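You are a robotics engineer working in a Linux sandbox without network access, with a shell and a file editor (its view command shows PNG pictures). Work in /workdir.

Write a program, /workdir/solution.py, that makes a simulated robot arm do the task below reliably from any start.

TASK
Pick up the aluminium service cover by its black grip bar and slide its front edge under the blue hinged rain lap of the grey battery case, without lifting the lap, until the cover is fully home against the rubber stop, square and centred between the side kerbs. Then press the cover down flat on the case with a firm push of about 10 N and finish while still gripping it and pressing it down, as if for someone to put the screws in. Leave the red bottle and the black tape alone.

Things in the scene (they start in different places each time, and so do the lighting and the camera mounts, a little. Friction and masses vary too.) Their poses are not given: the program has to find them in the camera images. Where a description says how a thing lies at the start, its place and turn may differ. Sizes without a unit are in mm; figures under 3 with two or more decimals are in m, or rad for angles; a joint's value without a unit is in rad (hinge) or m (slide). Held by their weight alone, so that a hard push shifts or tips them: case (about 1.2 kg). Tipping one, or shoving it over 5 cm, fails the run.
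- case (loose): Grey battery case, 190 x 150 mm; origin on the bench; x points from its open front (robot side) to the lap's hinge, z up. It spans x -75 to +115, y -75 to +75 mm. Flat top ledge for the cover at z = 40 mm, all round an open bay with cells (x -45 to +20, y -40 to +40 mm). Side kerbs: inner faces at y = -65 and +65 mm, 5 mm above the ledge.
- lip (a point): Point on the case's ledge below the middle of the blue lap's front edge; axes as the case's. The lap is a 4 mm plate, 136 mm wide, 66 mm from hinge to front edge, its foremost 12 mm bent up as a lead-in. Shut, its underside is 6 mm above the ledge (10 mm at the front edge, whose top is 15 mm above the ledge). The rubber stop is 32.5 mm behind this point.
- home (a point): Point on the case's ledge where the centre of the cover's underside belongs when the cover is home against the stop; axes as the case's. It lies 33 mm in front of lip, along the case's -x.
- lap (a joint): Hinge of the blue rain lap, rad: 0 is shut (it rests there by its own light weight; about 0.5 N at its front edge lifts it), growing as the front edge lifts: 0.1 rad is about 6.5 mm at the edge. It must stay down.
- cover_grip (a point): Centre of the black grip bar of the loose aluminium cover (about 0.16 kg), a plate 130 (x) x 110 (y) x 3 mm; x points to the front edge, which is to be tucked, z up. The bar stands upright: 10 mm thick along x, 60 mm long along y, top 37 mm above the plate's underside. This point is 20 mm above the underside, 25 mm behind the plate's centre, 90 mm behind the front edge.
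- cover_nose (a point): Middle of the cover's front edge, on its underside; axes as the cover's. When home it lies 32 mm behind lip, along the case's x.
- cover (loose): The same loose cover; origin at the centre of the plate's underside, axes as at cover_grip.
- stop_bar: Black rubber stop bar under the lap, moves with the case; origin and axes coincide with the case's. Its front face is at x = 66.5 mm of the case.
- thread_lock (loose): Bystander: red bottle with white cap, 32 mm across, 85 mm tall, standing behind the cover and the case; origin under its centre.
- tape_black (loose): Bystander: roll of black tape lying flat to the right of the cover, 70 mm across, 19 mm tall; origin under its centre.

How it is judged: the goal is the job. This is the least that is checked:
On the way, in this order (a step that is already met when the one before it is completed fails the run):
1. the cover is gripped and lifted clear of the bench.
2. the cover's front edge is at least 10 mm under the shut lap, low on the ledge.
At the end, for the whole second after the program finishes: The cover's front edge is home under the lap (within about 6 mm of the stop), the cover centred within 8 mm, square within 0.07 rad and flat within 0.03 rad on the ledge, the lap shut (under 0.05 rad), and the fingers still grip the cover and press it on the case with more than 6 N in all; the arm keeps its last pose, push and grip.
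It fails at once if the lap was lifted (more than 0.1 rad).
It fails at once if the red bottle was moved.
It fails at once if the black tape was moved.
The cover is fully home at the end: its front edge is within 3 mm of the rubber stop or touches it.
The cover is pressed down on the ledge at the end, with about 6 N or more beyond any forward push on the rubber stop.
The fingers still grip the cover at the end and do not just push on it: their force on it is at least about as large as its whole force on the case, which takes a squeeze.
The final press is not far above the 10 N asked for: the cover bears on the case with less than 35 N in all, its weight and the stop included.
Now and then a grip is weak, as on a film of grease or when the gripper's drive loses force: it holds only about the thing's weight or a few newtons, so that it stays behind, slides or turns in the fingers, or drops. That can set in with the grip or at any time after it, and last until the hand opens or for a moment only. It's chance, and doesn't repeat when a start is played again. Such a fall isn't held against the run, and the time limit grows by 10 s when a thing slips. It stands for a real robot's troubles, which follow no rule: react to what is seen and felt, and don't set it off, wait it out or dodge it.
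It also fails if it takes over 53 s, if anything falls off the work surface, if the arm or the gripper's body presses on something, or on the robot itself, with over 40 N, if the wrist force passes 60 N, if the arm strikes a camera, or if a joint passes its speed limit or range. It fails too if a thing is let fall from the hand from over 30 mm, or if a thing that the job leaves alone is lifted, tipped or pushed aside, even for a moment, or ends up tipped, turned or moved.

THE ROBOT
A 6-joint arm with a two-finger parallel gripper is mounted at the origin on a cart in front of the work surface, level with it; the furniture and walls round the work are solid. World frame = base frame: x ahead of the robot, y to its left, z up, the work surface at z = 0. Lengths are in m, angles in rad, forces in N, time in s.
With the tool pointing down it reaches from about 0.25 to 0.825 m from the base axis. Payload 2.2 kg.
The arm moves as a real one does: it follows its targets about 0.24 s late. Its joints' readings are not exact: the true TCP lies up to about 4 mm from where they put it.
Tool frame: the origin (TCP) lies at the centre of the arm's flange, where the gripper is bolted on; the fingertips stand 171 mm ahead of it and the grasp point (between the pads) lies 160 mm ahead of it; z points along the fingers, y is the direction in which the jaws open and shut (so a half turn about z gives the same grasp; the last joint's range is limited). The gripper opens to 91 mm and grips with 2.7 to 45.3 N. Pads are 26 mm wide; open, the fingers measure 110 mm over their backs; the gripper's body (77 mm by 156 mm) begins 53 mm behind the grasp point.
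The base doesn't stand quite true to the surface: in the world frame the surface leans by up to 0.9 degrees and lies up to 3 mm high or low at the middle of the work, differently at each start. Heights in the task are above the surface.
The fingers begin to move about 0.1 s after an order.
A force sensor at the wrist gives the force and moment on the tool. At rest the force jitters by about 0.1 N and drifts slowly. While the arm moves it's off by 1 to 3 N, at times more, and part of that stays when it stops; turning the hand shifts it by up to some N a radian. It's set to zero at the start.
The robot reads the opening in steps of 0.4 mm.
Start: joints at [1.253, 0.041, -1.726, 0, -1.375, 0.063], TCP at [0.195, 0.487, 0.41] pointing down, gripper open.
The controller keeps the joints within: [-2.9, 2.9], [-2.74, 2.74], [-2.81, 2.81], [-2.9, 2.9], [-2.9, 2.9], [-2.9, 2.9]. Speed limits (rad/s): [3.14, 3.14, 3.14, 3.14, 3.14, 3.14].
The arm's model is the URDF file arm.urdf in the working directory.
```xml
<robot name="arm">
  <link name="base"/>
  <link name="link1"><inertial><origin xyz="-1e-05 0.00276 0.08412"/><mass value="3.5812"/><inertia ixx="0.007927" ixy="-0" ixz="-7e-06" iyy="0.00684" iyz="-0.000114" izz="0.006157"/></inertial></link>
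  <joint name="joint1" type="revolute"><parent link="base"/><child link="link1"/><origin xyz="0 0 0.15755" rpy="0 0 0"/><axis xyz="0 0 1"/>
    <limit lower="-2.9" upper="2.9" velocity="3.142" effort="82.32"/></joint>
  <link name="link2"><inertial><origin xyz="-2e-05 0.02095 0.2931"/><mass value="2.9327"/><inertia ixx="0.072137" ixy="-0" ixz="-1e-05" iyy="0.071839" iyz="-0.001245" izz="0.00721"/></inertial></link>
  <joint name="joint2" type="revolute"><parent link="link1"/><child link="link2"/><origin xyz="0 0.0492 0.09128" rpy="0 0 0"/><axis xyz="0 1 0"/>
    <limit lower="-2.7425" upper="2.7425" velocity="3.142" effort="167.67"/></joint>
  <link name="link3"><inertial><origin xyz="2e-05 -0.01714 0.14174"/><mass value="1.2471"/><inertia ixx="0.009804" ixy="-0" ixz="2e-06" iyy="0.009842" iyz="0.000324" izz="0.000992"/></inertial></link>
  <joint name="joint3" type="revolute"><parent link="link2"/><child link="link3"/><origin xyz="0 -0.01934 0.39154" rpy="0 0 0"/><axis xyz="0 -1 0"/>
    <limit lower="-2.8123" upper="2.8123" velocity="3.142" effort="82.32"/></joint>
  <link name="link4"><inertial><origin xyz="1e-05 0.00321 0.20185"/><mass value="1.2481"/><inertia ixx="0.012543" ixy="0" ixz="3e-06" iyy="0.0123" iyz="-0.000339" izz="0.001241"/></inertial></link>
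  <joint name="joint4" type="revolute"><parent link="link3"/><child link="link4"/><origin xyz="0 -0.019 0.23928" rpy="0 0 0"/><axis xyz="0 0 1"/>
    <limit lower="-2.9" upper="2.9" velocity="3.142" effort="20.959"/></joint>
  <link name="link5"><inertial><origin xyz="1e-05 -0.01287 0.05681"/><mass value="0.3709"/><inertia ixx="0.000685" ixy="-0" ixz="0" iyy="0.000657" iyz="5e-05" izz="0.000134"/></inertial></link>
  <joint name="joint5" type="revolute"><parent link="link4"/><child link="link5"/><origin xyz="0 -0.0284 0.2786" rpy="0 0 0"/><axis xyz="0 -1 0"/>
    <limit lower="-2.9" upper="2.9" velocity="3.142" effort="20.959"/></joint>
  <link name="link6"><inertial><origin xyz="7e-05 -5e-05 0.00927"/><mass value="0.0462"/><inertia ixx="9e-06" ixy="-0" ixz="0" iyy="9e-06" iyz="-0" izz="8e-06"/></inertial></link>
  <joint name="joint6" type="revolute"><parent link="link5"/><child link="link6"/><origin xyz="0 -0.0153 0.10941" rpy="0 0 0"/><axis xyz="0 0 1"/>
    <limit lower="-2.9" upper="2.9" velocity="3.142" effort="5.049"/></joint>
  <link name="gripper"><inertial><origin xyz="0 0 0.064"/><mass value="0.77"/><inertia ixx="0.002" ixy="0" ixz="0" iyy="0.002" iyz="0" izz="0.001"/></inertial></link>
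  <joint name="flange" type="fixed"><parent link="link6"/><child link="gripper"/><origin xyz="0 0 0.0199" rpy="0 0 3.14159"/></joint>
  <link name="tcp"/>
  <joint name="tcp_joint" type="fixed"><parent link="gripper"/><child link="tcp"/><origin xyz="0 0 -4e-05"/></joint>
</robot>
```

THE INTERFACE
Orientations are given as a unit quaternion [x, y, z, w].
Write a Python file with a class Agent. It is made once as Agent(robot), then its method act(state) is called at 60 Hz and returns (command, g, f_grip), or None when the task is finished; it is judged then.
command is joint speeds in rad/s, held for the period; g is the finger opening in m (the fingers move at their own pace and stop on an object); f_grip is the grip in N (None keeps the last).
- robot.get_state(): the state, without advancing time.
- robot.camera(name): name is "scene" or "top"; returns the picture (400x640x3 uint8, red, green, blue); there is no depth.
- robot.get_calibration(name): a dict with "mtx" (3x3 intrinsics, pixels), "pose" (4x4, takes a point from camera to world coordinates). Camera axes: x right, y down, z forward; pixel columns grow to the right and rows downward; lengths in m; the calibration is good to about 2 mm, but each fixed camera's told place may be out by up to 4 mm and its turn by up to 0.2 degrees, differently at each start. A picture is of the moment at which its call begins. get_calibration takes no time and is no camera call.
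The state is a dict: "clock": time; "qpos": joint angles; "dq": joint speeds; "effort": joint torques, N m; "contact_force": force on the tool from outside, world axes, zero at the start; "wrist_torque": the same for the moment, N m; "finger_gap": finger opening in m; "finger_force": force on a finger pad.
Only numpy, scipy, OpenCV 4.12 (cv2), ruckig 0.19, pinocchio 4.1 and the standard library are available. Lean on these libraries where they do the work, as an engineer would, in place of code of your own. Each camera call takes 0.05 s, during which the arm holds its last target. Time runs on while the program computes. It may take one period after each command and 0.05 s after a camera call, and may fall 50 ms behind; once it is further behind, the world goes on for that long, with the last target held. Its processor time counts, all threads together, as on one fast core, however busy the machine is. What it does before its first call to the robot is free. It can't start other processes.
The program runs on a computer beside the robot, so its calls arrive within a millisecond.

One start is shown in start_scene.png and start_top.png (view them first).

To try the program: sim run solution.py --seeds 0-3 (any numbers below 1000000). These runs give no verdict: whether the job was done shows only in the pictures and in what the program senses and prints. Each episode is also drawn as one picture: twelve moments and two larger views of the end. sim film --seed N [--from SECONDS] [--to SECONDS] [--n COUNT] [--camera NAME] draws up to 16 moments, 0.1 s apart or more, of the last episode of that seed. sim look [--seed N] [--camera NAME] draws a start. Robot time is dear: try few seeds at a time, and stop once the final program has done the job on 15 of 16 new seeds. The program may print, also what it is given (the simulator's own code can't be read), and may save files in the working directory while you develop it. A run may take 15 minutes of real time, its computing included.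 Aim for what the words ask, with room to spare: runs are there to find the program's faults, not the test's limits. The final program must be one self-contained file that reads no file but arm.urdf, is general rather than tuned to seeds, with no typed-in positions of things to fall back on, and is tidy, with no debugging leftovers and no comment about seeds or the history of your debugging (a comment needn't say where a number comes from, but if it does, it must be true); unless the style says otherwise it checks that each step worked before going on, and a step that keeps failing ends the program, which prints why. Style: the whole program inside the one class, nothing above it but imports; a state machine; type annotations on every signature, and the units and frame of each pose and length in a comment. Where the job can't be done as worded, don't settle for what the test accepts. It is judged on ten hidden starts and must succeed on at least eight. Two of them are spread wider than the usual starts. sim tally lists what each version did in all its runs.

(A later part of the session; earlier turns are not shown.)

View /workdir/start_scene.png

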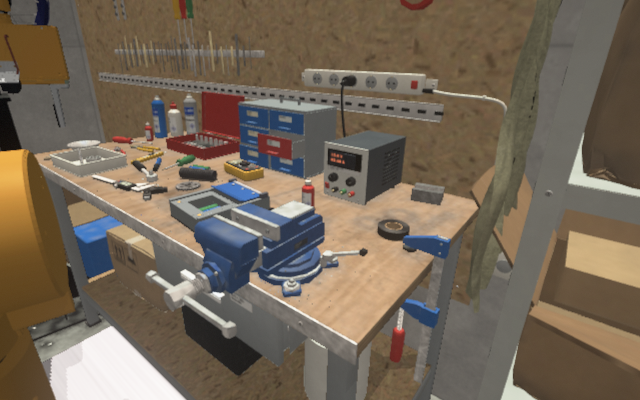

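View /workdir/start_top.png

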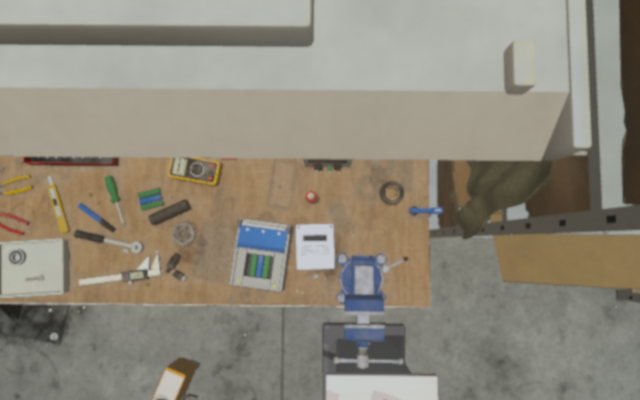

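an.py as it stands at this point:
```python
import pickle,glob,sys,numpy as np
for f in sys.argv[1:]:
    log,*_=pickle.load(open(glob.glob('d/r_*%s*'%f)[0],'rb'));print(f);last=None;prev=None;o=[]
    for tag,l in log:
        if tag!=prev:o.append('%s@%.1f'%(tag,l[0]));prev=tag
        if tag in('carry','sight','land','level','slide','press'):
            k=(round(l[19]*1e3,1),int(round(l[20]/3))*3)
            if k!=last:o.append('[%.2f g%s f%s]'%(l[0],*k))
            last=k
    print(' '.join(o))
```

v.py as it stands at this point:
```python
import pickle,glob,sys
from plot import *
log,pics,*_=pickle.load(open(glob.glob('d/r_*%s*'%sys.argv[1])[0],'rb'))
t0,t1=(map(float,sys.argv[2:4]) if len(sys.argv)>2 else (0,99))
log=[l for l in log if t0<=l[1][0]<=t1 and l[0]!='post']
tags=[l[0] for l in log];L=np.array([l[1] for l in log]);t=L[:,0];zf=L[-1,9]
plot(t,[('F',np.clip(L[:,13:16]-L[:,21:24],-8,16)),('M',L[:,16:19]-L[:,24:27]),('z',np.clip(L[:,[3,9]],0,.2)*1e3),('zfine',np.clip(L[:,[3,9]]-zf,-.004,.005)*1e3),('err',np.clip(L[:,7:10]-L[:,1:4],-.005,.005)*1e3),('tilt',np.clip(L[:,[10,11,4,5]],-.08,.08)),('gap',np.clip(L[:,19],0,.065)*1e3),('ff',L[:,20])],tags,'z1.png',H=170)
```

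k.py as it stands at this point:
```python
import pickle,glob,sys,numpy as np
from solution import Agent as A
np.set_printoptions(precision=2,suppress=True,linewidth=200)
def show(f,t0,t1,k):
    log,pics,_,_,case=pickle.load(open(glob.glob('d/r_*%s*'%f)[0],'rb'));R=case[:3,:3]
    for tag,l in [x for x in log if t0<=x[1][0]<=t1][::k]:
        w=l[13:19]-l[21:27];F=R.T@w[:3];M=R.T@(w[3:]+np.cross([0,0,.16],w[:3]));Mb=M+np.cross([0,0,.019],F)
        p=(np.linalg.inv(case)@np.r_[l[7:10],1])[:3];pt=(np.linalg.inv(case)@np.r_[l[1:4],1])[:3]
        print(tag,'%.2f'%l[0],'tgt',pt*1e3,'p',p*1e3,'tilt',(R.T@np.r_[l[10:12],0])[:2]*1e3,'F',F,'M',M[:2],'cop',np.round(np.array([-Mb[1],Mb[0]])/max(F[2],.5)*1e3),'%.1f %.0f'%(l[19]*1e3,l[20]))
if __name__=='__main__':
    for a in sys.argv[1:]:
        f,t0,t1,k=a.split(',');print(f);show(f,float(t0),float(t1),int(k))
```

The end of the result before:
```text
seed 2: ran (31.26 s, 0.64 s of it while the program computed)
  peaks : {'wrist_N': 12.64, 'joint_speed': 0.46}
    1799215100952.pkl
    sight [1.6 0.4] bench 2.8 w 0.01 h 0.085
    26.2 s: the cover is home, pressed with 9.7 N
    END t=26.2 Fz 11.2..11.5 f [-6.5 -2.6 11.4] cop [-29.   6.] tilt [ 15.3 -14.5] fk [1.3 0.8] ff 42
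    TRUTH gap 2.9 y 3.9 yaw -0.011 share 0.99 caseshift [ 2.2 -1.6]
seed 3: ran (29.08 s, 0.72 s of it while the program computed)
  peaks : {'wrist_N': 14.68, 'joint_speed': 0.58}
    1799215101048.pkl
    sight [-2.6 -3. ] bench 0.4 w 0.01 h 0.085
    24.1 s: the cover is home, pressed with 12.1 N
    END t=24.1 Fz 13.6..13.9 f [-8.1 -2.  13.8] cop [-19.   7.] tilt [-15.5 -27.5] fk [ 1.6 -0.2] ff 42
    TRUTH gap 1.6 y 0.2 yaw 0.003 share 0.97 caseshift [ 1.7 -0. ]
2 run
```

```bash
cd /workdir; python3 an.py 100952 101048; python3 v.py 100952 12 27.2; python3 k.py 100952,22.5,26.5,8 101048,20.5,24.4,8
```

View /workdir/z1.png

```text
100952
look@0.0 reach@0.7 grip@4.5 carry@7.7 [7.72 g9.8 f42] sight@11.8 land@12.3 level@15.8 slide@19.3 press@24.0 post@27.3
101048
look@0.0 reach@0.8 grip@4.1 carry@7.5 [7.53 g9.8 f42] sight@10.7 land@11.1 level@15.0 slide@17.1 press@21.9 post@25.1
100952
slide 22.51 tgt [-31.61  -0.42  63.64] p [-31.93  -0.08  64.5 ] tilt [ 16.6 -14.7] F [-0.29  0.22  0.24] M [-0.05 -0.04] cop [  85. -112.] 9.8 42
slide 22.64 tgt [-31.08  -0.42  63.64] p [-31.39  -0.07  64.51] tilt [ 16.61 -14.71] F [-0.2   0.12  0.44] M [-0.03 -0.03] cop [ 68. -73.] 9.8 42
slide 22.77 tgt [-30.54  -0.42  63.65] p [-31.08   0.07  64.46] tilt [ 17.15 -13.95] F [-0.36 -0.04  0.37] M [-0.01 -0.05] cop [109. -14.] 9.8 42
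slide 22.91 tgt [-30.01  -0.41  63.66] p [-30.53   0.07  64.47] tilt [ 17.15 -13.97] F [-0.46  0.08  0.11] M [-0.03 -0.06] cop [142. -71.] 9.8 42
slide 23.04 tgt [-29.48  -0.41  63.67] p [-29.99   0.07  64.48] tilt [ 17.14 -13.98] F [-0.38  0.39  0.06] M [-0.09 -0.06] cop [ 131. -190.] 9.8 42
slide 23.18 tgt [-28.94  -0.41  63.68] p [-29.45   0.07  64.49] tilt [ 17.15 -14.  ] F [-0.21  0.38  0.16] M [-0.08 -0.02] cop [  51. -182.] 9.8 42
slide 23.31 tgt [-28.41  -0.41  63.69] p [-28.91   0.06  64.5 ] tilt [ 17.12 -14.  ] F [-0.21  0.35  0.38] M [-0.08 -0.03] cop [  65. -176.] 9.8 42
slide 23.44 tgt [-27.88  -0.4   63.7 ] p [-28.38   0.07  64.51] tilt [ 17.12 -14.03] F [-0.39  0.25  0.5 ] M [-0.06 -0.05] cop [ 119. -133.] 9.8 42
slide 23.57 tgt [-27.34  -0.4   63.71] p [-27.84   0.07  64.52] tilt [ 17.11 -14.04] F [-0.12  0.28  0.44] M [-0.06 -0.01] cop [  17. -140.] 9.8 42
slide 23.71 tgt [-26.81  -0.4   63.72] p [-27.3    0.07  64.54] tilt [ 17.11 -14.06] F [-0.36  0.32  0.15] M [-0.07 -0.05] cop [ 111. -151.] 9.8 42
slide 23.84 tgt [-26.28  -0.4   63.72] p [-26.77   0.07  64.54] tilt [ 17.07 -14.06] F [-0.27  0.12  0.44] M [-0.04 -0.03] cop [ 80. -93.] 9.8 42
slide 23.98 tgt [-25.75  -0.39  63.73] p [-26.44   0.01  64.52] tilt [ 16.69 -13.71] F [-1.61 -0.05  0.83] M [-0.03 -0.06] cop [108. -32.] 9.8 42
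press 24.11 tgt [-25.71  -0.39  63.53] p [-26.37   0.04  64.46] tilt [ 16.43 -12.99] F [-2.33 -0.05  1.46] M [-0.1  -0.01] cop [ 39. -67.] 9.8 42
press 24.24 tgt [-25.71  -0.39  63.27] p [-26.3    0.08  64.3 ] tilt [ 16.48 -12.56] F [-3.65 -0.35  1.73] M [-0.06 -0.01] cop [ 48. -30.] 9.8 42
press 24.38 tgt [-25.71  -0.39  63.  ] p [-26.11   0.08  64.21] tilt [ 16.45 -12.55] F [-3.44 -0.56  1.99] M [-0.01 -0.03] cop [48. -1.] 9.8 42
press 24.51 tgt [-25.71  -0.39  62.73] p [-25.94   0.05  64.09] tilt [ 16.4  -12.52] F [-3.34  0.04  1.68] M [ 0.01 -0.02] cop [51.  4.] 9.8 42
press 24.64 tgt [-25.71  -0.39  62.47] p [-25.92   0.01  63.9 ] tilt [ 16.21 -12.37] F [-3.2   0.41  1.9 ] M [ 0.03 -0.02] cop [44. 13.] 9.8 42
press 24.77 tgt [-25.71  -0.39  62.2 ] p [-25.92  -0.08  63.67] tilt [ 15.94 -12.16] F [-3.07  0.97  1.81] M [ 0.02 -0.03] cop [48. -2.] 9.8 42
press 24.91 tgt [-25.71  -0.39  61.93] p [-25.91  -0.09  63.57] tilt [ 15.89 -12.09] F [-4.3   0.15  3.65] M [ 0.05 -0.  ] cop [23. 14.] 9.8 42
press 25.04 tgt [-25.71  -0.39  61.67] p [-25.66   0.03  63.52] tilt [ 16.55 -12.59] F [-5.02 -0.76  5.36] M [0.04 0.06] cop [ 6. 11.] 9.8 42
press 25.18 tgt [-25.71  -0.39  61.45] p [-25.54   0.1   63.51] tilt [ 16.88 -12.83] F [-5.59 -1.53  7.06] M [0.05 0.09] cop [ 2. 11.] 9.8 42
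press 25.31 tgt [-25.71  -0.39  61.29] p [-25.53   0.11  63.52] tilt [ 16.87 -12.84] F [-5.71 -1.9   8.21] M [0.04 0.13] cop [-2.  9.] 9.8 42
press 25.44 tgt [-25.71  -0.39  61.17] p [-25.54   0.11  63.51] tilt [ 16.85 -12.82] F [-6.15 -2.1   9.32] M [0.03 0.12] cop [-0.  7.] 9.8 42
press 25.57 tgt [-25.71  -0.39  61.08] p [-25.53   0.1   63.51] tilt [ 16.83 -12.81] F [-6.25 -2.53  9.86] M [0.06 0.13] cop [-1. 11.] 9.8 42
press 25.71 tgt [-25.71  -0.39  61.02] p [-25.54   0.11  63.51] tilt [ 16.82 -12.8 ] F [-6.44 -2.51 10.42] M [0.04 0.12] cop [0. 8.] 9.8 42
press 25.84 tgt [-25.71  -0.39  60.98] p [-25.53   0.1   63.51] tilt [ 16.81 -12.8 ] F [-6.38 -2.45 10.56] M [0.01 0.14] cop [-2.  6.] 9.8 42
press 25.98 tgt [-25.71  -0.39  60.94] p [-25.53   0.1   63.5 ] tilt [ 16.81 -12.81] F [-6.55 -2.85 10.94] M [0.08 0.12] cop [ 0. 12.] 9.8 42
press 26.11 tgt [-25.71  -0.39  60.91] p [-25.54   0.1   63.5 ] tilt [ 16.79 -12.8 ] F [-6.66 -2.77 11.02] M [0.06 0.11] cop [ 2. 10.] 9.8 42
press 26.24 tgt [-25.71  -0.39  60.89] p [-25.54   0.11  63.5 ] tilt [ 16.79 -12.8 ] F [-6.41 -2.69 11.16] M [0.04 0.16] cop [-3.  8.] 9.8 42
press 26.38 tgt [-25.71  -0.39  60.89] p [-25.53   0.1   63.51] tilt [ 16.8 -12.8] F [-6.65 -2.73 11.41] M [0.04 0.12] cop [0. 8.] 9.8 42
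101048
slide 20.50 tgt [-26.4    3.07  57.37] p [-26.66   3.31  58.17] tilt [-19.25 -27.87] F [-0.42  0.22 -0.11] M [-0.02 -0.04] cop [ 89. -51.] 9.8 42
slide 20.63 tgt [-25.87   3.07  57.38] p [-26.12   3.3   58.18] tilt [-19.27 -27.88] F [-0.17  0.17 -0.39] M [-0.01  0.01] cop [ -6. -30.] 9.8 42
slide 20.77 tgt [-25.33   3.07  57.39] p [-25.57   3.3   58.2 ] tilt [-19.28 -27.9 ] F [-0.72  0.15 -0.43] M [-0.01 -0.08] cop [192. -17.] 9.8 42
slide 20.90 tgt [-24.8    3.07  57.41] p [-25.04   3.3   58.21] tilt [-19.27 -27.91] F [-0.23  0.06 -0.17] M [ 0.01 -0.01] cop [27. 13.] 9.8 42
slide 21.03 tgt [-24.27   3.07  57.42] p [-24.51   3.29  58.22] tilt [-19.28 -27.91] F [-0.11  0.32 -0.11] M [-0.03  0.01] cop [-18. -79.] 9.8 42
slide 21.17 tgt [-23.73   3.07  57.43] p [-23.97   3.29  58.24] tilt [-19.3  -27.92] F [-0.06  0.11 -0.11] M [-0.    0.03] cop [-62. -14.] 9.8 42
slide 21.30 tgt [-23.2    3.07  57.44] p [-23.44   3.3   58.25] tilt [-19.29 -27.93] F [-0.33  0.06 -0.17] M [ 0.01 -0.01] cop [37. 18.] 9.8 42
slide 21.43 tgt [-22.67   3.07  57.46] p [-23.03   3.43  58.23] tilt [-18.75 -27.53] F [-0.24  0.43 -0.18] M [-0.05 -0.01] cop [  28. -109.] 9.8 42
slide 21.57 tgt [-22.13   3.07  57.48] p [-22.53   3.47  58.23] tilt [-18.62 -27.42] F [-0.25  0.1   0.01] M [-0.01 -0.01] cop [ 35. -14.] 9.8 42
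slide 21.70 tgt [-21.6    3.07  57.49] p [-22.     3.47  58.25] tilt [-18.63 -27.43] F [-0.06  0.2   0.1 ] M [-0.02  0.02] cop [-39. -53.] 9.8 42
slide 21.83 tgt [-21.07   3.07  57.51] p [-21.62   3.46  58.25] tilt [-18.83 -27.07] F [-1.57  0.36  0.67] M [ 0.03 -0.02] cop [81. 30.] 9.8 42
press 21.97 tgt [-20.9    3.07  57.28] p [-21.61   3.45  58.18] tilt [-19.46 -26.08] F [-3.79  0.48  1.93] M [-0.   -0.03] cop [55. -7.] 9.8 42
press 22.10 tgt [-20.9    3.07  57.01] p [-21.61   3.47  58.06] tilt [-19.51 -25.26] F [-6.15 -0.42  3.72] M [-0.   -0.15] cop [71.  2.] 9.8 42
press 22.23 tgt [-20.9    3.07  56.75] p [-21.42   3.49  58.04] tilt [-19.44 -25.26] F [-5.41 -0.38  3.86] M [-0.   -0.16] cop [69.  1.] 9.8 42
press 22.37 tgt [-20.9    3.07  56.48] p [-21.36   3.49  57.88] tilt [-19.52 -25.14] F [-4.67  0.56  3.24] M [-0.05 -0.15] cop [ 73. -18.] 9.8 42
press 22.50 tgt [-20.9    3.07  56.21] p [-21.31   3.16  57.34] tilt [-19.98 -24.53] F [-2.31  0.94  1.18] M [ 0.04 -0.03] cop [62. 17.] 9.8 42
press 22.63 tgt [-20.9    3.07  55.95] p [-21.3    3.16  57.32] tilt [-20.   -24.48] F [-2.87  0.95  2.79] M [ 0.04 -0.02] cop [25.  6.] 9.8 42
press 22.77 tgt [-20.9    3.07  55.68] p [-21.31   3.18  57.31] tilt [-19.95 -24.52] F [-4.58 -0.04  4.01] M [0.02 0.02] cop [16.  4.] 9.8 42
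press 22.90 tgt [-20.9    3.07  55.43] p [-21.29   3.19  57.28] tilt [-19.97 -24.5 ] F [-7.33 -1.26  9.53] M [-0.01  0.04] cop [11.  2.] 9.8 42
press 23.03 tgt [-20.9    3.07  55.34] p [-21.28   3.17  57.28] tilt [-19.98 -24.49] F [-7.46 -1.32  9.71] M [-0.    0.02] cop [13.  2.] 9.8 42
press 23.17 tgt [-20.9    3.07  55.26] p [-21.3    3.19  57.28] tilt [-19.98 -24.5 ] F [-7.23 -1.18  9.54] M [-0.02  0.06] cop [8. 1.] 9.8 42
press 23.30 tgt [-20.9    3.07  55.18] p [-21.29   3.18  57.29] tilt [-19.98 -24.5 ] F [-7.14 -1.46  9.54] M [0.02 0.07] cop [7. 5.] 9.8 42
press 23.43 tgt [-20.9    3.07  55.11] p [-21.28   3.18  57.29] tilt [-19.97 -24.51] F [-7.16 -1.42  9.54] M [0.02 0.08] cop [6. 5.] 9.8 42
press 23.57 tgt [-20.9    3.07  55.03] p [-21.29   3.19  57.28] tilt [-19.98 -24.5 ] F [-7.18 -1.18  9.76] M [-0.02  0.06] cop [8. 0.] 9.8 42
press 23.70 tgt [-20.9    3.07  54.95] p [-21.29   3.18  57.28] tilt [-19.98 -24.5 ] F [-7.32 -1.21  9.69] M [-0.01  0.04] cop [10.  1.] 9.8 42
press 23.83 tgt [-20.9    3.07  54.92] p [-21.29   3.19  57.27] tilt [-20.06 -24.41] F [-8.4  -1.65 13.69] M [-0.03  0.06] cop [7. 0.] 9.8 42
press 23.97 tgt [-20.9    3.07  54.92] p [-21.29   3.18  57.27] tilt [-20.06 -24.4 ] F [-8.35 -1.76 13.73] M [-0.    0.07] cop [6. 2.] 9.8 42
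press 24.10 tgt [-20.9    3.07  54.92] p [-21.29   3.19  57.27] tilt [-20.06 -24.41] F [-8.54 -1.84 13.83] M [0.01 0.04] cop [9. 3.] 9.8 42
press 24.23 tgt [-20.9    3.07  54.92] p [-21.29   3.18  57.27] tilt [-20.06 -24.42] F [-8.42 -1.68 13.6 ] M [-0.02  0.06] cop [8. 1.] 9.8 42
press 24.37 tgt [-20.9    3.07  54.92] p [-21.3    3.18  57.27] tilt [-20.08 -24.4 ] F [-8.54 -1.66 13.73] M [-0.02  0.04] cop [9. 1.] 9.8 42
```

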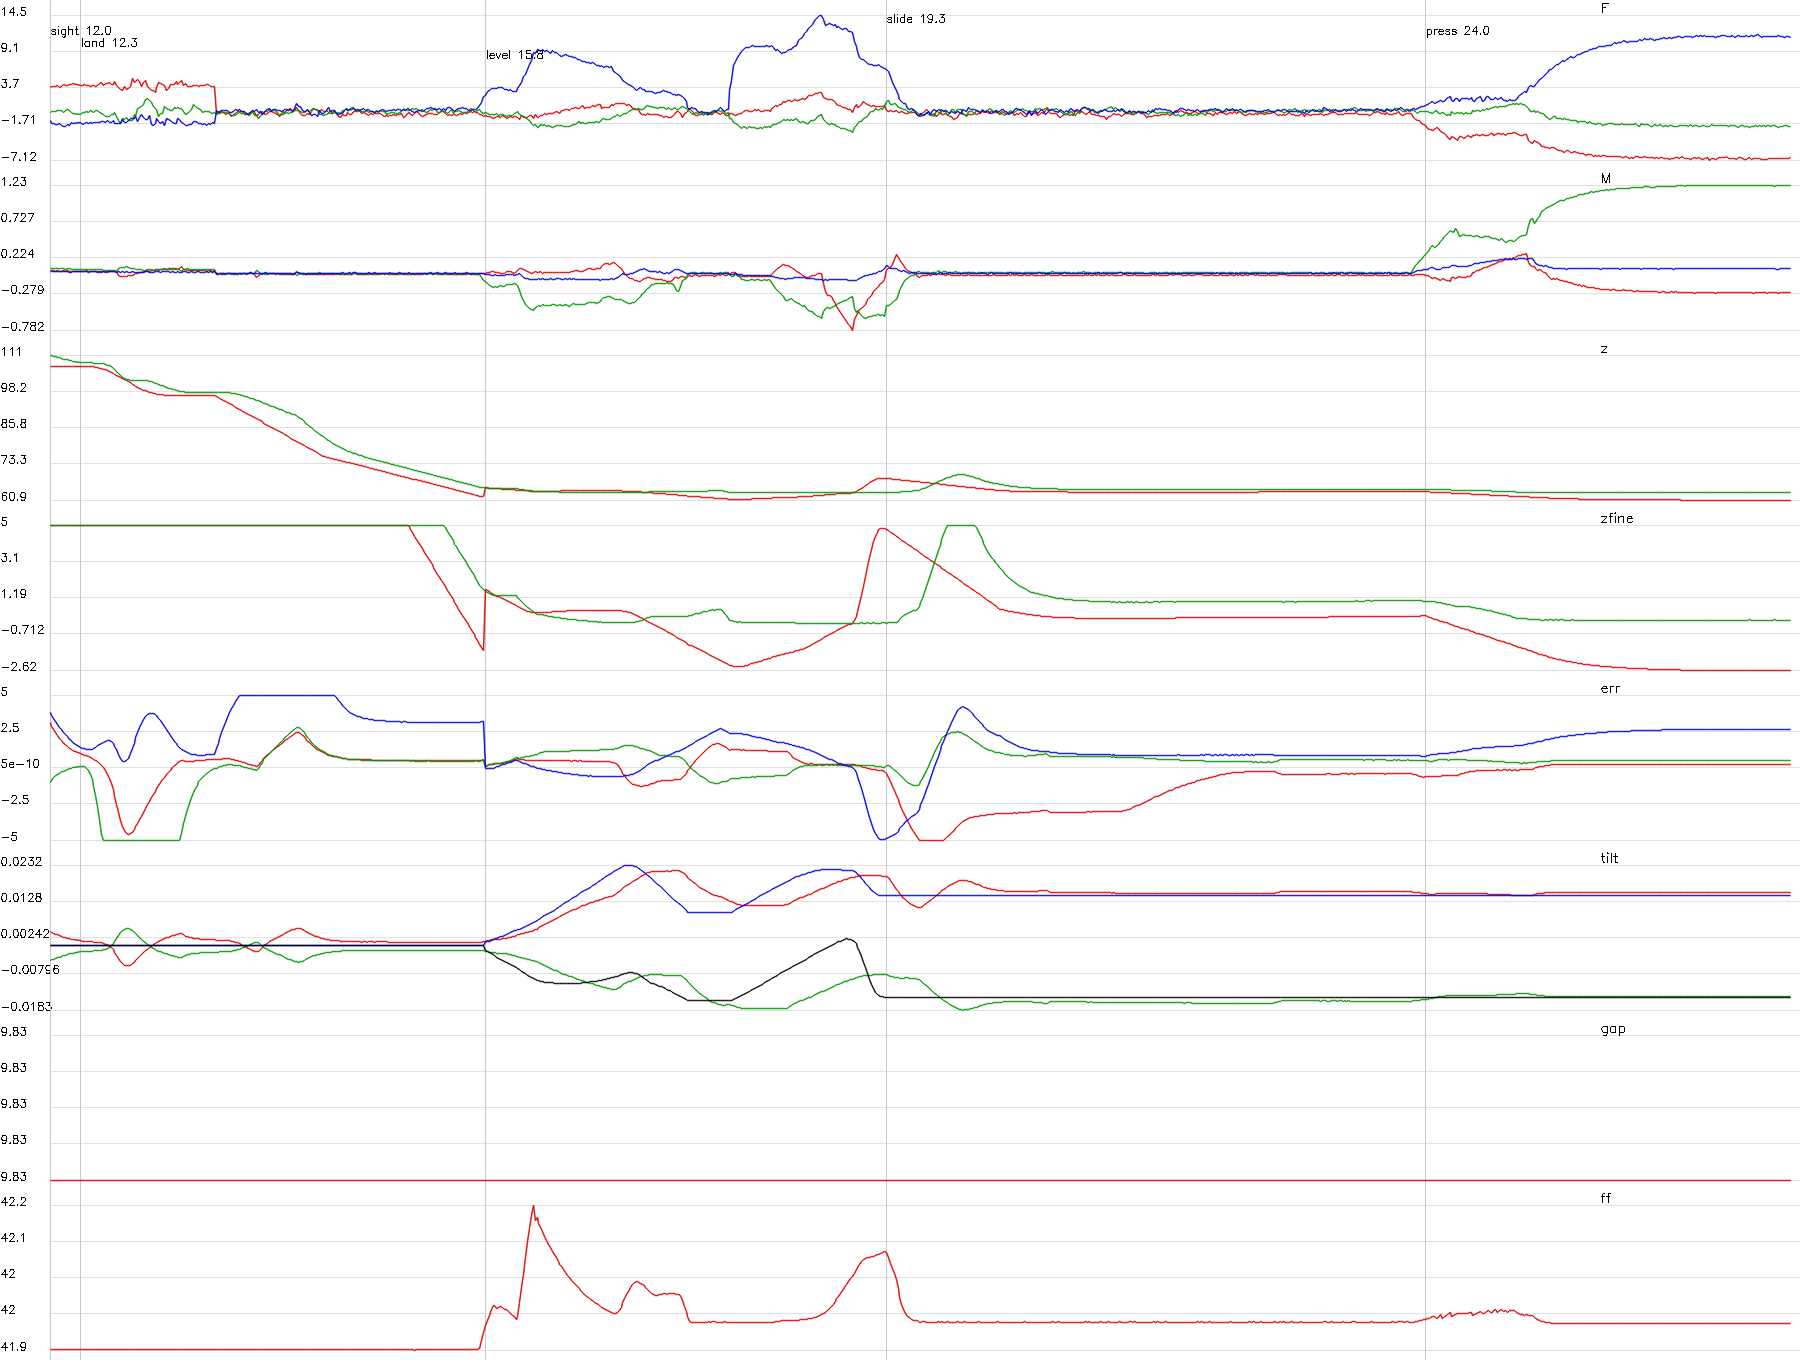

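```bash
cd /workdir; python3 k.py 100952,15.7,19.1,5 101048,15,16.9,5 | cut -c1-170
```

```text
100952
land 15.71 tgt [-73.63  -0.38  62.76] p [-73.21   0.1   65.85] tilt [ 1.16 -1.09] F [0.08 0.1  0.41] M [-0.03  0.01] cop [-31. -59.] 9.8 42
land 15.79 tgt [-73.63  -0.38  61.93] p [-73.16   0.17  65.11] tilt [ 1.32 -1.23] F [-0.62 -0.23  2.35] M [ 0.06 -0.19] cop [87. 25.] 9.8 42
level 15.88 tgt [-73.18   0.15  64.89] p [-72.97   0.44  64.8 ] tilt [ 2.07 -1.74] F [-0.95 -0.45  3.52] M [ 0.12 -0.33] cop [100.  36.] 9.8 42
level 15.96 tgt [-73.21   0.13  64.63] p [-72.93   0.48  64.82] tilt [ 2.21 -1.84] F [-0.48 -0.35  3.63] M [ 0.08 -0.26] cop [73. 24.] 9.8 42
level 16.04 tgt [-73.23   0.11  64.38] p [-72.8    0.68  64.8 ] tilt [ 2.92 -2.3 ] F [-0.68 -0.6   3.13] M [ 0.13 -0.25] cop [85. 45.] 9.8 42
level 16.12 tgt [-73.26   0.08  64.12] p [-72.79   0.81  64.48] tilt [ 3.82 -2.94] F [-0.49 -0.49  4.38] M [ 0.19 -0.39] cop [91. 45.] 9.8 42
level 16.21 tgt [-73.29   0.06  63.92] p [-72.92   0.92  64.02] tilt [ 4.69 -3.6 ] F [-0.32 -1.65  7.77] M [ 0.32 -0.55] cop [71. 46.] 9.8 42
level 16.29 tgt [-73.31   0.02  63.9 ] p [-72.94   1.08  63.81] tilt [ 6.02 -4.48] F [-0.24 -1.9   9.09] M [ 0.38 -0.48] cop [54. 45.] 9.8 42
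level 16.38 tgt [-73.31  -0.01  63.94] p [-72.96   1.15  63.71] tilt [ 7.74 -5.62] F [ 0.12 -2.11  8.75] M [ 0.4  -0.41] cop [47. 50.] 9.8 42
level 16.46 tgt [-73.31  -0.04  63.98] p [-72.98   1.13  63.63] tilt [ 9.31 -6.64] F [ 0.07 -1.93  8.46] M [ 0.38 -0.42] cop [49. 49.] 9.8 42
level 16.54 tgt [-73.31  -0.07  64.  ] p [-72.98   1.1   63.56] tilt [10.71 -7.57] F [ 0.55 -2.11  8.34] M [ 0.4  -0.36] cop [42. 53.] 9.8 42
level 16.62 tgt [-73.31  -0.11  64.03] p [-72.98   1.1   63.51] tilt [12.01 -8.44] F [ 0.69 -1.37  7.82] M [ 0.3  -0.31] cop [38. 42.] 9.8 42
level 16.71 tgt [-73.3   -0.14  64.04] p [-73.     1.08  63.45] tilt [13.18 -9.19] F [ 0.91 -1.38  7.36] M [ 0.33 -0.25] cop [31. 48.] 9.8 42
level 16.79 tgt [-73.29  -0.17  64.04] p [-73.     1.07  63.41] tilt [14.21 -9.88] F [ 1.32 -1.32  6.95] M [ 0.32 -0.18] cop [22. 50.] 9.8 42
level 16.88 tgt [-73.27  -0.2   64.02] p [-73.03   1.08  63.4 ] tilt [ 15.2  -10.48] F [ 0.81 -0.94  6.86] M [ 0.32 -0.18] cop [23. 49.] 9.8 42
level 16.96 tgt [-73.25  -0.23  64.01] p [-73.22   1.11  63.39] tilt [ 16.43 -10.56] F [ 1.38 -0.18  5.69] M [ 0.17 -0.12] cop [17. 31.] 9.8 42
level 17.04 tgt [-73.24  -0.25  63.95] p [-74.13   1.18  63.39] tilt [18.41 -8.63] F [ 1.03 -0.    4.35] M [ 0.02 -0.24] cop [50.  6.] 9.8 42
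level 17.12 tgt [-73.24  -0.24  63.77] p [-74.64   1.04  63.42] tilt [19.97 -7.22] F [0.31 0.51 3.22] M [-0.14 -0.34] cop [103. -47.] 9.8 42
level 17.21 tgt [-73.28  -0.21  63.5 ] p [-74.65   0.89  63.6 ] tilt [21.57 -6.13] F [-0.53  0.87  3.11] M [-0.18 -0.32] cop [105. -62.] 9.8 42
level 17.29 tgt [-73.31  -0.17  63.23] p [-74.43   0.67  63.7 ] tilt [22.13 -5.91] F [-0.43  0.66  2.87] M [-0.17 -0.22] cop [ 78. -65.] 9.8 42
level 17.38 tgt [-73.33  -0.12  62.96] p [-74.32   0.59  63.69] tilt [22.24 -5.98] F [-0.73  0.53  3.07] M [-0.17 -0.26] cop [ 89. -59.] 9.8 42
level 17.46 tgt [-73.36  -0.08  62.68] p [-74.3    0.6   63.69] tilt [22.28 -6.04] F [-0.35  0.68  2.63] M [-0.14 -0.24] cop [ 95. -57.] 9.8 42
level 17.54 tgt [-73.4   -0.04  62.38] p [-74.01   0.4   63.71] tilt [21.52 -6.98] F [-0.27  0.67  2.12] M [-0.15 -0.13] cop [ 62. -78.] 9.8 42
level 17.62 tgt [-73.41  -0.02  62.11] p [-73.11  -0.17  63.79] tilt [19.35 -9.91] F [-0.07 -0.29  0.56] M [ 0.02 -0.01] cop [11. 38.] 9.8 42
level 17.71 tgt [-73.41  -0.02  61.86] p [-72.29  -0.6   63.95] tilt [ 17.62 -12.59] F [ 0.07 -0.5  -0.08] M [0.06 0.02] cop [-46. 135.] 9.8 42
level 17.79 tgt [-73.41  -0.02  61.61] p [-71.74  -0.89  64.05] tilt [ 16.46 -14.38] F [-0.29 -0.11  0.18] M [-0.01 -0.05] cop [102.  -9.] 9.8 42
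level 17.88 tgt [-73.41  -0.02  61.36] p [-71.77  -0.82  64.01] tilt [ 15.63 -15.38] F [-0.12  0.31  0.38] M [-0.05 -0.02] cop [  51. -109.] 9.8 42
level 17.96 tgt [-73.41  -0.02  61.11] p [-72.12  -0.67  63.47] tilt [ 14.36 -15.56] F [-0.04 -1.01  4.72] M [ 0.18 -0.04] cop [ 8. 42.] 9.8 42
level 18.04 tgt [-73.38  -0.05  61.08] p [-72.11  -0.63  63.4 ] tilt [ 13.52 -16.44] F [ 0.14 -2.41  9.1 ] M [ 0.36 -0.06] cop [ 7. 44.] 9.8 42
level 18.12 tgt [-73.35  -0.07  61.21] p [-72.1   -0.61  63.4 ] tilt [ 13.43 -16.58] F [ 0.36 -2.23  9.84] M [ 0.33 -0.03] cop [ 3. 38.] 9.8 42
level 18.21 tgt [-73.32  -0.09  61.37] p [-72.09  -0.61  63.41] tilt [ 13.44 -16.59] F [ 0.37 -2.3   9.82] M [ 0.34 -0.04] cop [ 3. 39.] 9.8 42
level 18.29 tgt [-73.29  -0.12  61.52] p [-72.1   -0.61  63.4 ] tilt [ 13.42 -16.57] F [ 0.41 -2.28  9.85] M [ 0.34 -0.03] cop [ 3. 39.] 9.8 42
level 18.38 tgt [-73.26  -0.14  61.67] p [-72.08  -0.56  63.41] tilt [ 13.55 -16.64] F [ 1.32 -1.35  9.07] M [ 0.33 -0.04] cop [ 2. 39.] 9.8 42
level 18.46 tgt [-73.22  -0.17  61.79] p [-72.24  -0.45  63.4 ] tilt [ 14.01 -16.07] F [ 1.81 -0.97  9.38] M [ 0.29 -0.05] cop [ 2. 33.] 9.8 42
level 18.54 tgt [-73.19  -0.19  61.93] p [-72.74  -0.14  63.36] tilt [ 15.23 -14.4 ] F [ 1.95 -1.21 10.77] M [ 0.25 -0.1 ] cop [ 6. 25.] 9.8 42
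level 18.62 tgt [-73.17  -0.2   62.12] p [-72.94  -0.    63.34] tilt [ 16.16 -13.22] F [ 2.65 -1.41 12.54] M [ 0.23 -0.08] cop [ 3. 21.] 9.8 42
level 18.71 tgt [-73.14  -0.21  62.39] p [-72.92  -0.01  63.33] tilt [ 17.27 -11.89] F [ 2.84 -0.32 14.16] M [ 0.11 -0.13] cop [5. 8.] 9.8 42
level 18.79 tgt [-73.11  -0.21  62.71] p [-72.91  -0.01  63.35] tilt [ 18.29 -10.44] F [ 2.   -1.43 13.1 ] M [-0.02 -0.17] cop [10.  1.] 9.8 42
level 18.88 tgt [-73.08  -0.21  62.99] p [-72.9   -0.02  63.34] tilt [19.28 -9.11] F [ 1.37 -2.   12.71] M [-0.09 -0.25] cop [18. -4.] 9.8 42
level 18.96 tgt [-73.06  -0.2   63.23] p [-72.9   -0.01  63.35] tilt [20.11 -7.95] F [ 0.84 -2.45 12.43] M [-0.22 -0.31] cop [ 23. -14.] 9.8 42
level 19.04 tgt [-73.05  -0.18  63.69] p [-72.9   -0.03  63.35] tilt [20.69 -6.96] F [ 1.37 -1.88  9.81] M [-0.22 -0.37] cop [ 35. -18.] 9.8 42
101048
level 15.00 tgt [-68.88   3.57  59.04] p [-68.72   3.66  58.93] tilt [ 1.43 -1.64] F [-1.1   0.02  3.73] M [-0.26 -0.3 ] cop [ 87. -70.] 9.8 42
level 15.08 tgt [-68.91   3.62  58.79] p [-68.63   3.72  58.84] tilt [ 1.61 -1.88] F [-1.34  0.02  4.55] M [-0.25 -0.37] cop [ 86. -56.] 9.8 42
level 15.17 tgt [-68.94   3.65  58.57] p [-68.61   3.76  58.86] tilt [ 0.7  -2.51] F [-0.9  -0.09  3.95] M [-0.25 -0.25] cop [ 69. -63.] 9.8 42
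level 15.25 tgt [-68.96   3.69  58.32] p [-68.57   3.8   58.9 ] tilt [-0.77 -3.54] F [-0.41 -0.23  2.22] M [-0.17 -0.19] cop [ 90. -76.] 9.8 42
level 15.33 tgt [-68.98   3.71  58.04] p [-68.57   3.91  58.94] tilt [-2.34 -4.66] F [ 0.17 -0.06  0.56] M [-0.07 -0.04] cop [  67. -132.] 9.8 42
level 15.42 tgt [-68.98   3.71  57.79] p [-68.31   4.37  59.01] tilt [-2.99 -6.83] F [ 0.31  0.39 -0.05] M [-0.06  0.05] cop [-121. -131.] 9.8 42
level 15.50 tgt [-68.98   3.71  57.54] p [-68.63   4.15  58.65] tilt [-4.71 -7.35] F [0.42 0.33 0.56] M [-0.06  0.02] cop [ -43. -114.] 9.8 42
level 15.58 tgt [-68.98   3.71  57.29] p [-68.66   4.13  58.53] tilt [-5.45 -8.01] F [-0.03  0.51  0.53] M [-0.09 -0.03] cop [  65. -190.] 9.8 42
level 15.67 tgt [-68.98   3.71  57.04] p [-68.6    4.14  58.49] tilt [-5.67 -8.45] F [0.28 0.18 0.63] M [-0.06  0.04] cop [-67. -94.] 9.8 42
level 15.75 tgt [-68.98   3.71  56.79] p [-68.48   4.15  58.47] tilt [-5.67 -8.97] F [0.12 0.03 0.48] M [-0.02  0.01] cop [-29. -49.] 9.8 42
level 15.83 tgt [-68.98   3.71  56.54] p [-68.4    4.15  58.26] tilt [-5.78 -9.16] F [-0.18  0.16  1.36] M [-0.08 -0.07] cop [ 56. -63.] 9.8 42
level 15.92 tgt [-68.99   3.73  56.27] p [-68.3    4.15  58.03] tilt [-5.97 -9.32] F [-0.73  0.3   2.9 ] M [-0.16 -0.21] cop [ 77. -57.] 9.8 42
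level 16.00 tgt [-69.01   3.76  56.01] p [-68.2    4.14  57.88] tilt [-6.08 -9.55] F [-0.77  0.23  3.93] M [-0.18 -0.25] cop [ 66. -47.] 9.8 42
level 16.08 tgt [-69.04   3.79  55.78] p [-68.16   4.21  57.73] tilt [ -6.89 -10.12] F [-1.28  0.13  4.04] M [-0.28 -0.34] cop [ 89. -70.] 9.8 42
level 16.17 tgt [-69.07   3.83  55.55] p [-68.03   4.31  57.57] tilt [ -7.98 -11.14] F [-1.08 -0.29  4.51] M [-0.26 -0.32] cop [ 76. -57.] 9.8 42
level 16.25 tgt [-69.09   3.87  55.36] p [-67.87   4.47  57.41] tilt [ -9.25 -12.51] F [-0.89 -0.48  4.69] M [-0.25 -0.3 ] cop [ 68. -52.] 9.8 42
level 16.33 tgt [-69.11   3.9   55.19] p [-67.93   4.46  57.03] tilt [-10.97 -13.92] F [-0.68 -0.09  5.78] M [-0.28 -0.43] cop [ 77. -47.] 9.8 42
level 16.42 tgt [-69.13   3.93  55.04] p [-67.97   4.5   56.83] tilt [-12.73 -15.24] F [-1.03  0.03  6.06] M [-0.32 -0.56] cop [ 95. -53.] 9.8 42
level 16.50 tgt [-69.16   3.96  54.88] p [-68.     4.52  56.61] tilt [-14.44 -16.33] F [-0.48  0.06  6.28] M [-0.32 -0.52] cop [ 84. -51.] 9.8 42
level 16.58 tgt [-69.19   3.99  54.75] p [-68.03   4.56  56.45] tilt [-16.16 -17.59] F [-0.59 -0.02  7.51] M [-0.3  -0.54] cop [ 74. -40.] 9.8 42
level 16.67 tgt [-69.2    4.01  54.7 ] p [-68.03   4.57  56.45] tilt [-17.91 -18.87] F [-0.77 -0.75  8.84] M [-0.12 -0.42] cop [ 50. -12.] 9.8 42
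level 16.75 tgt [-69.19   4.02  54.8 ] p [-68.02   4.57  56.45] tilt [-19.5  -20.05] F [-0.94 -1.34  9.56] M [ 0.03 -0.34] cop [37.  6.] 9.8 42
level 16.83 tgt [-68.92   4.15  56.33] p [-68.02   4.57  56.45] tilt [-20.65 -20.89] F [-1.1  -1.43 10.13] M [ 0.09 -0.28] cop [29. 12.] 9.8 42
```

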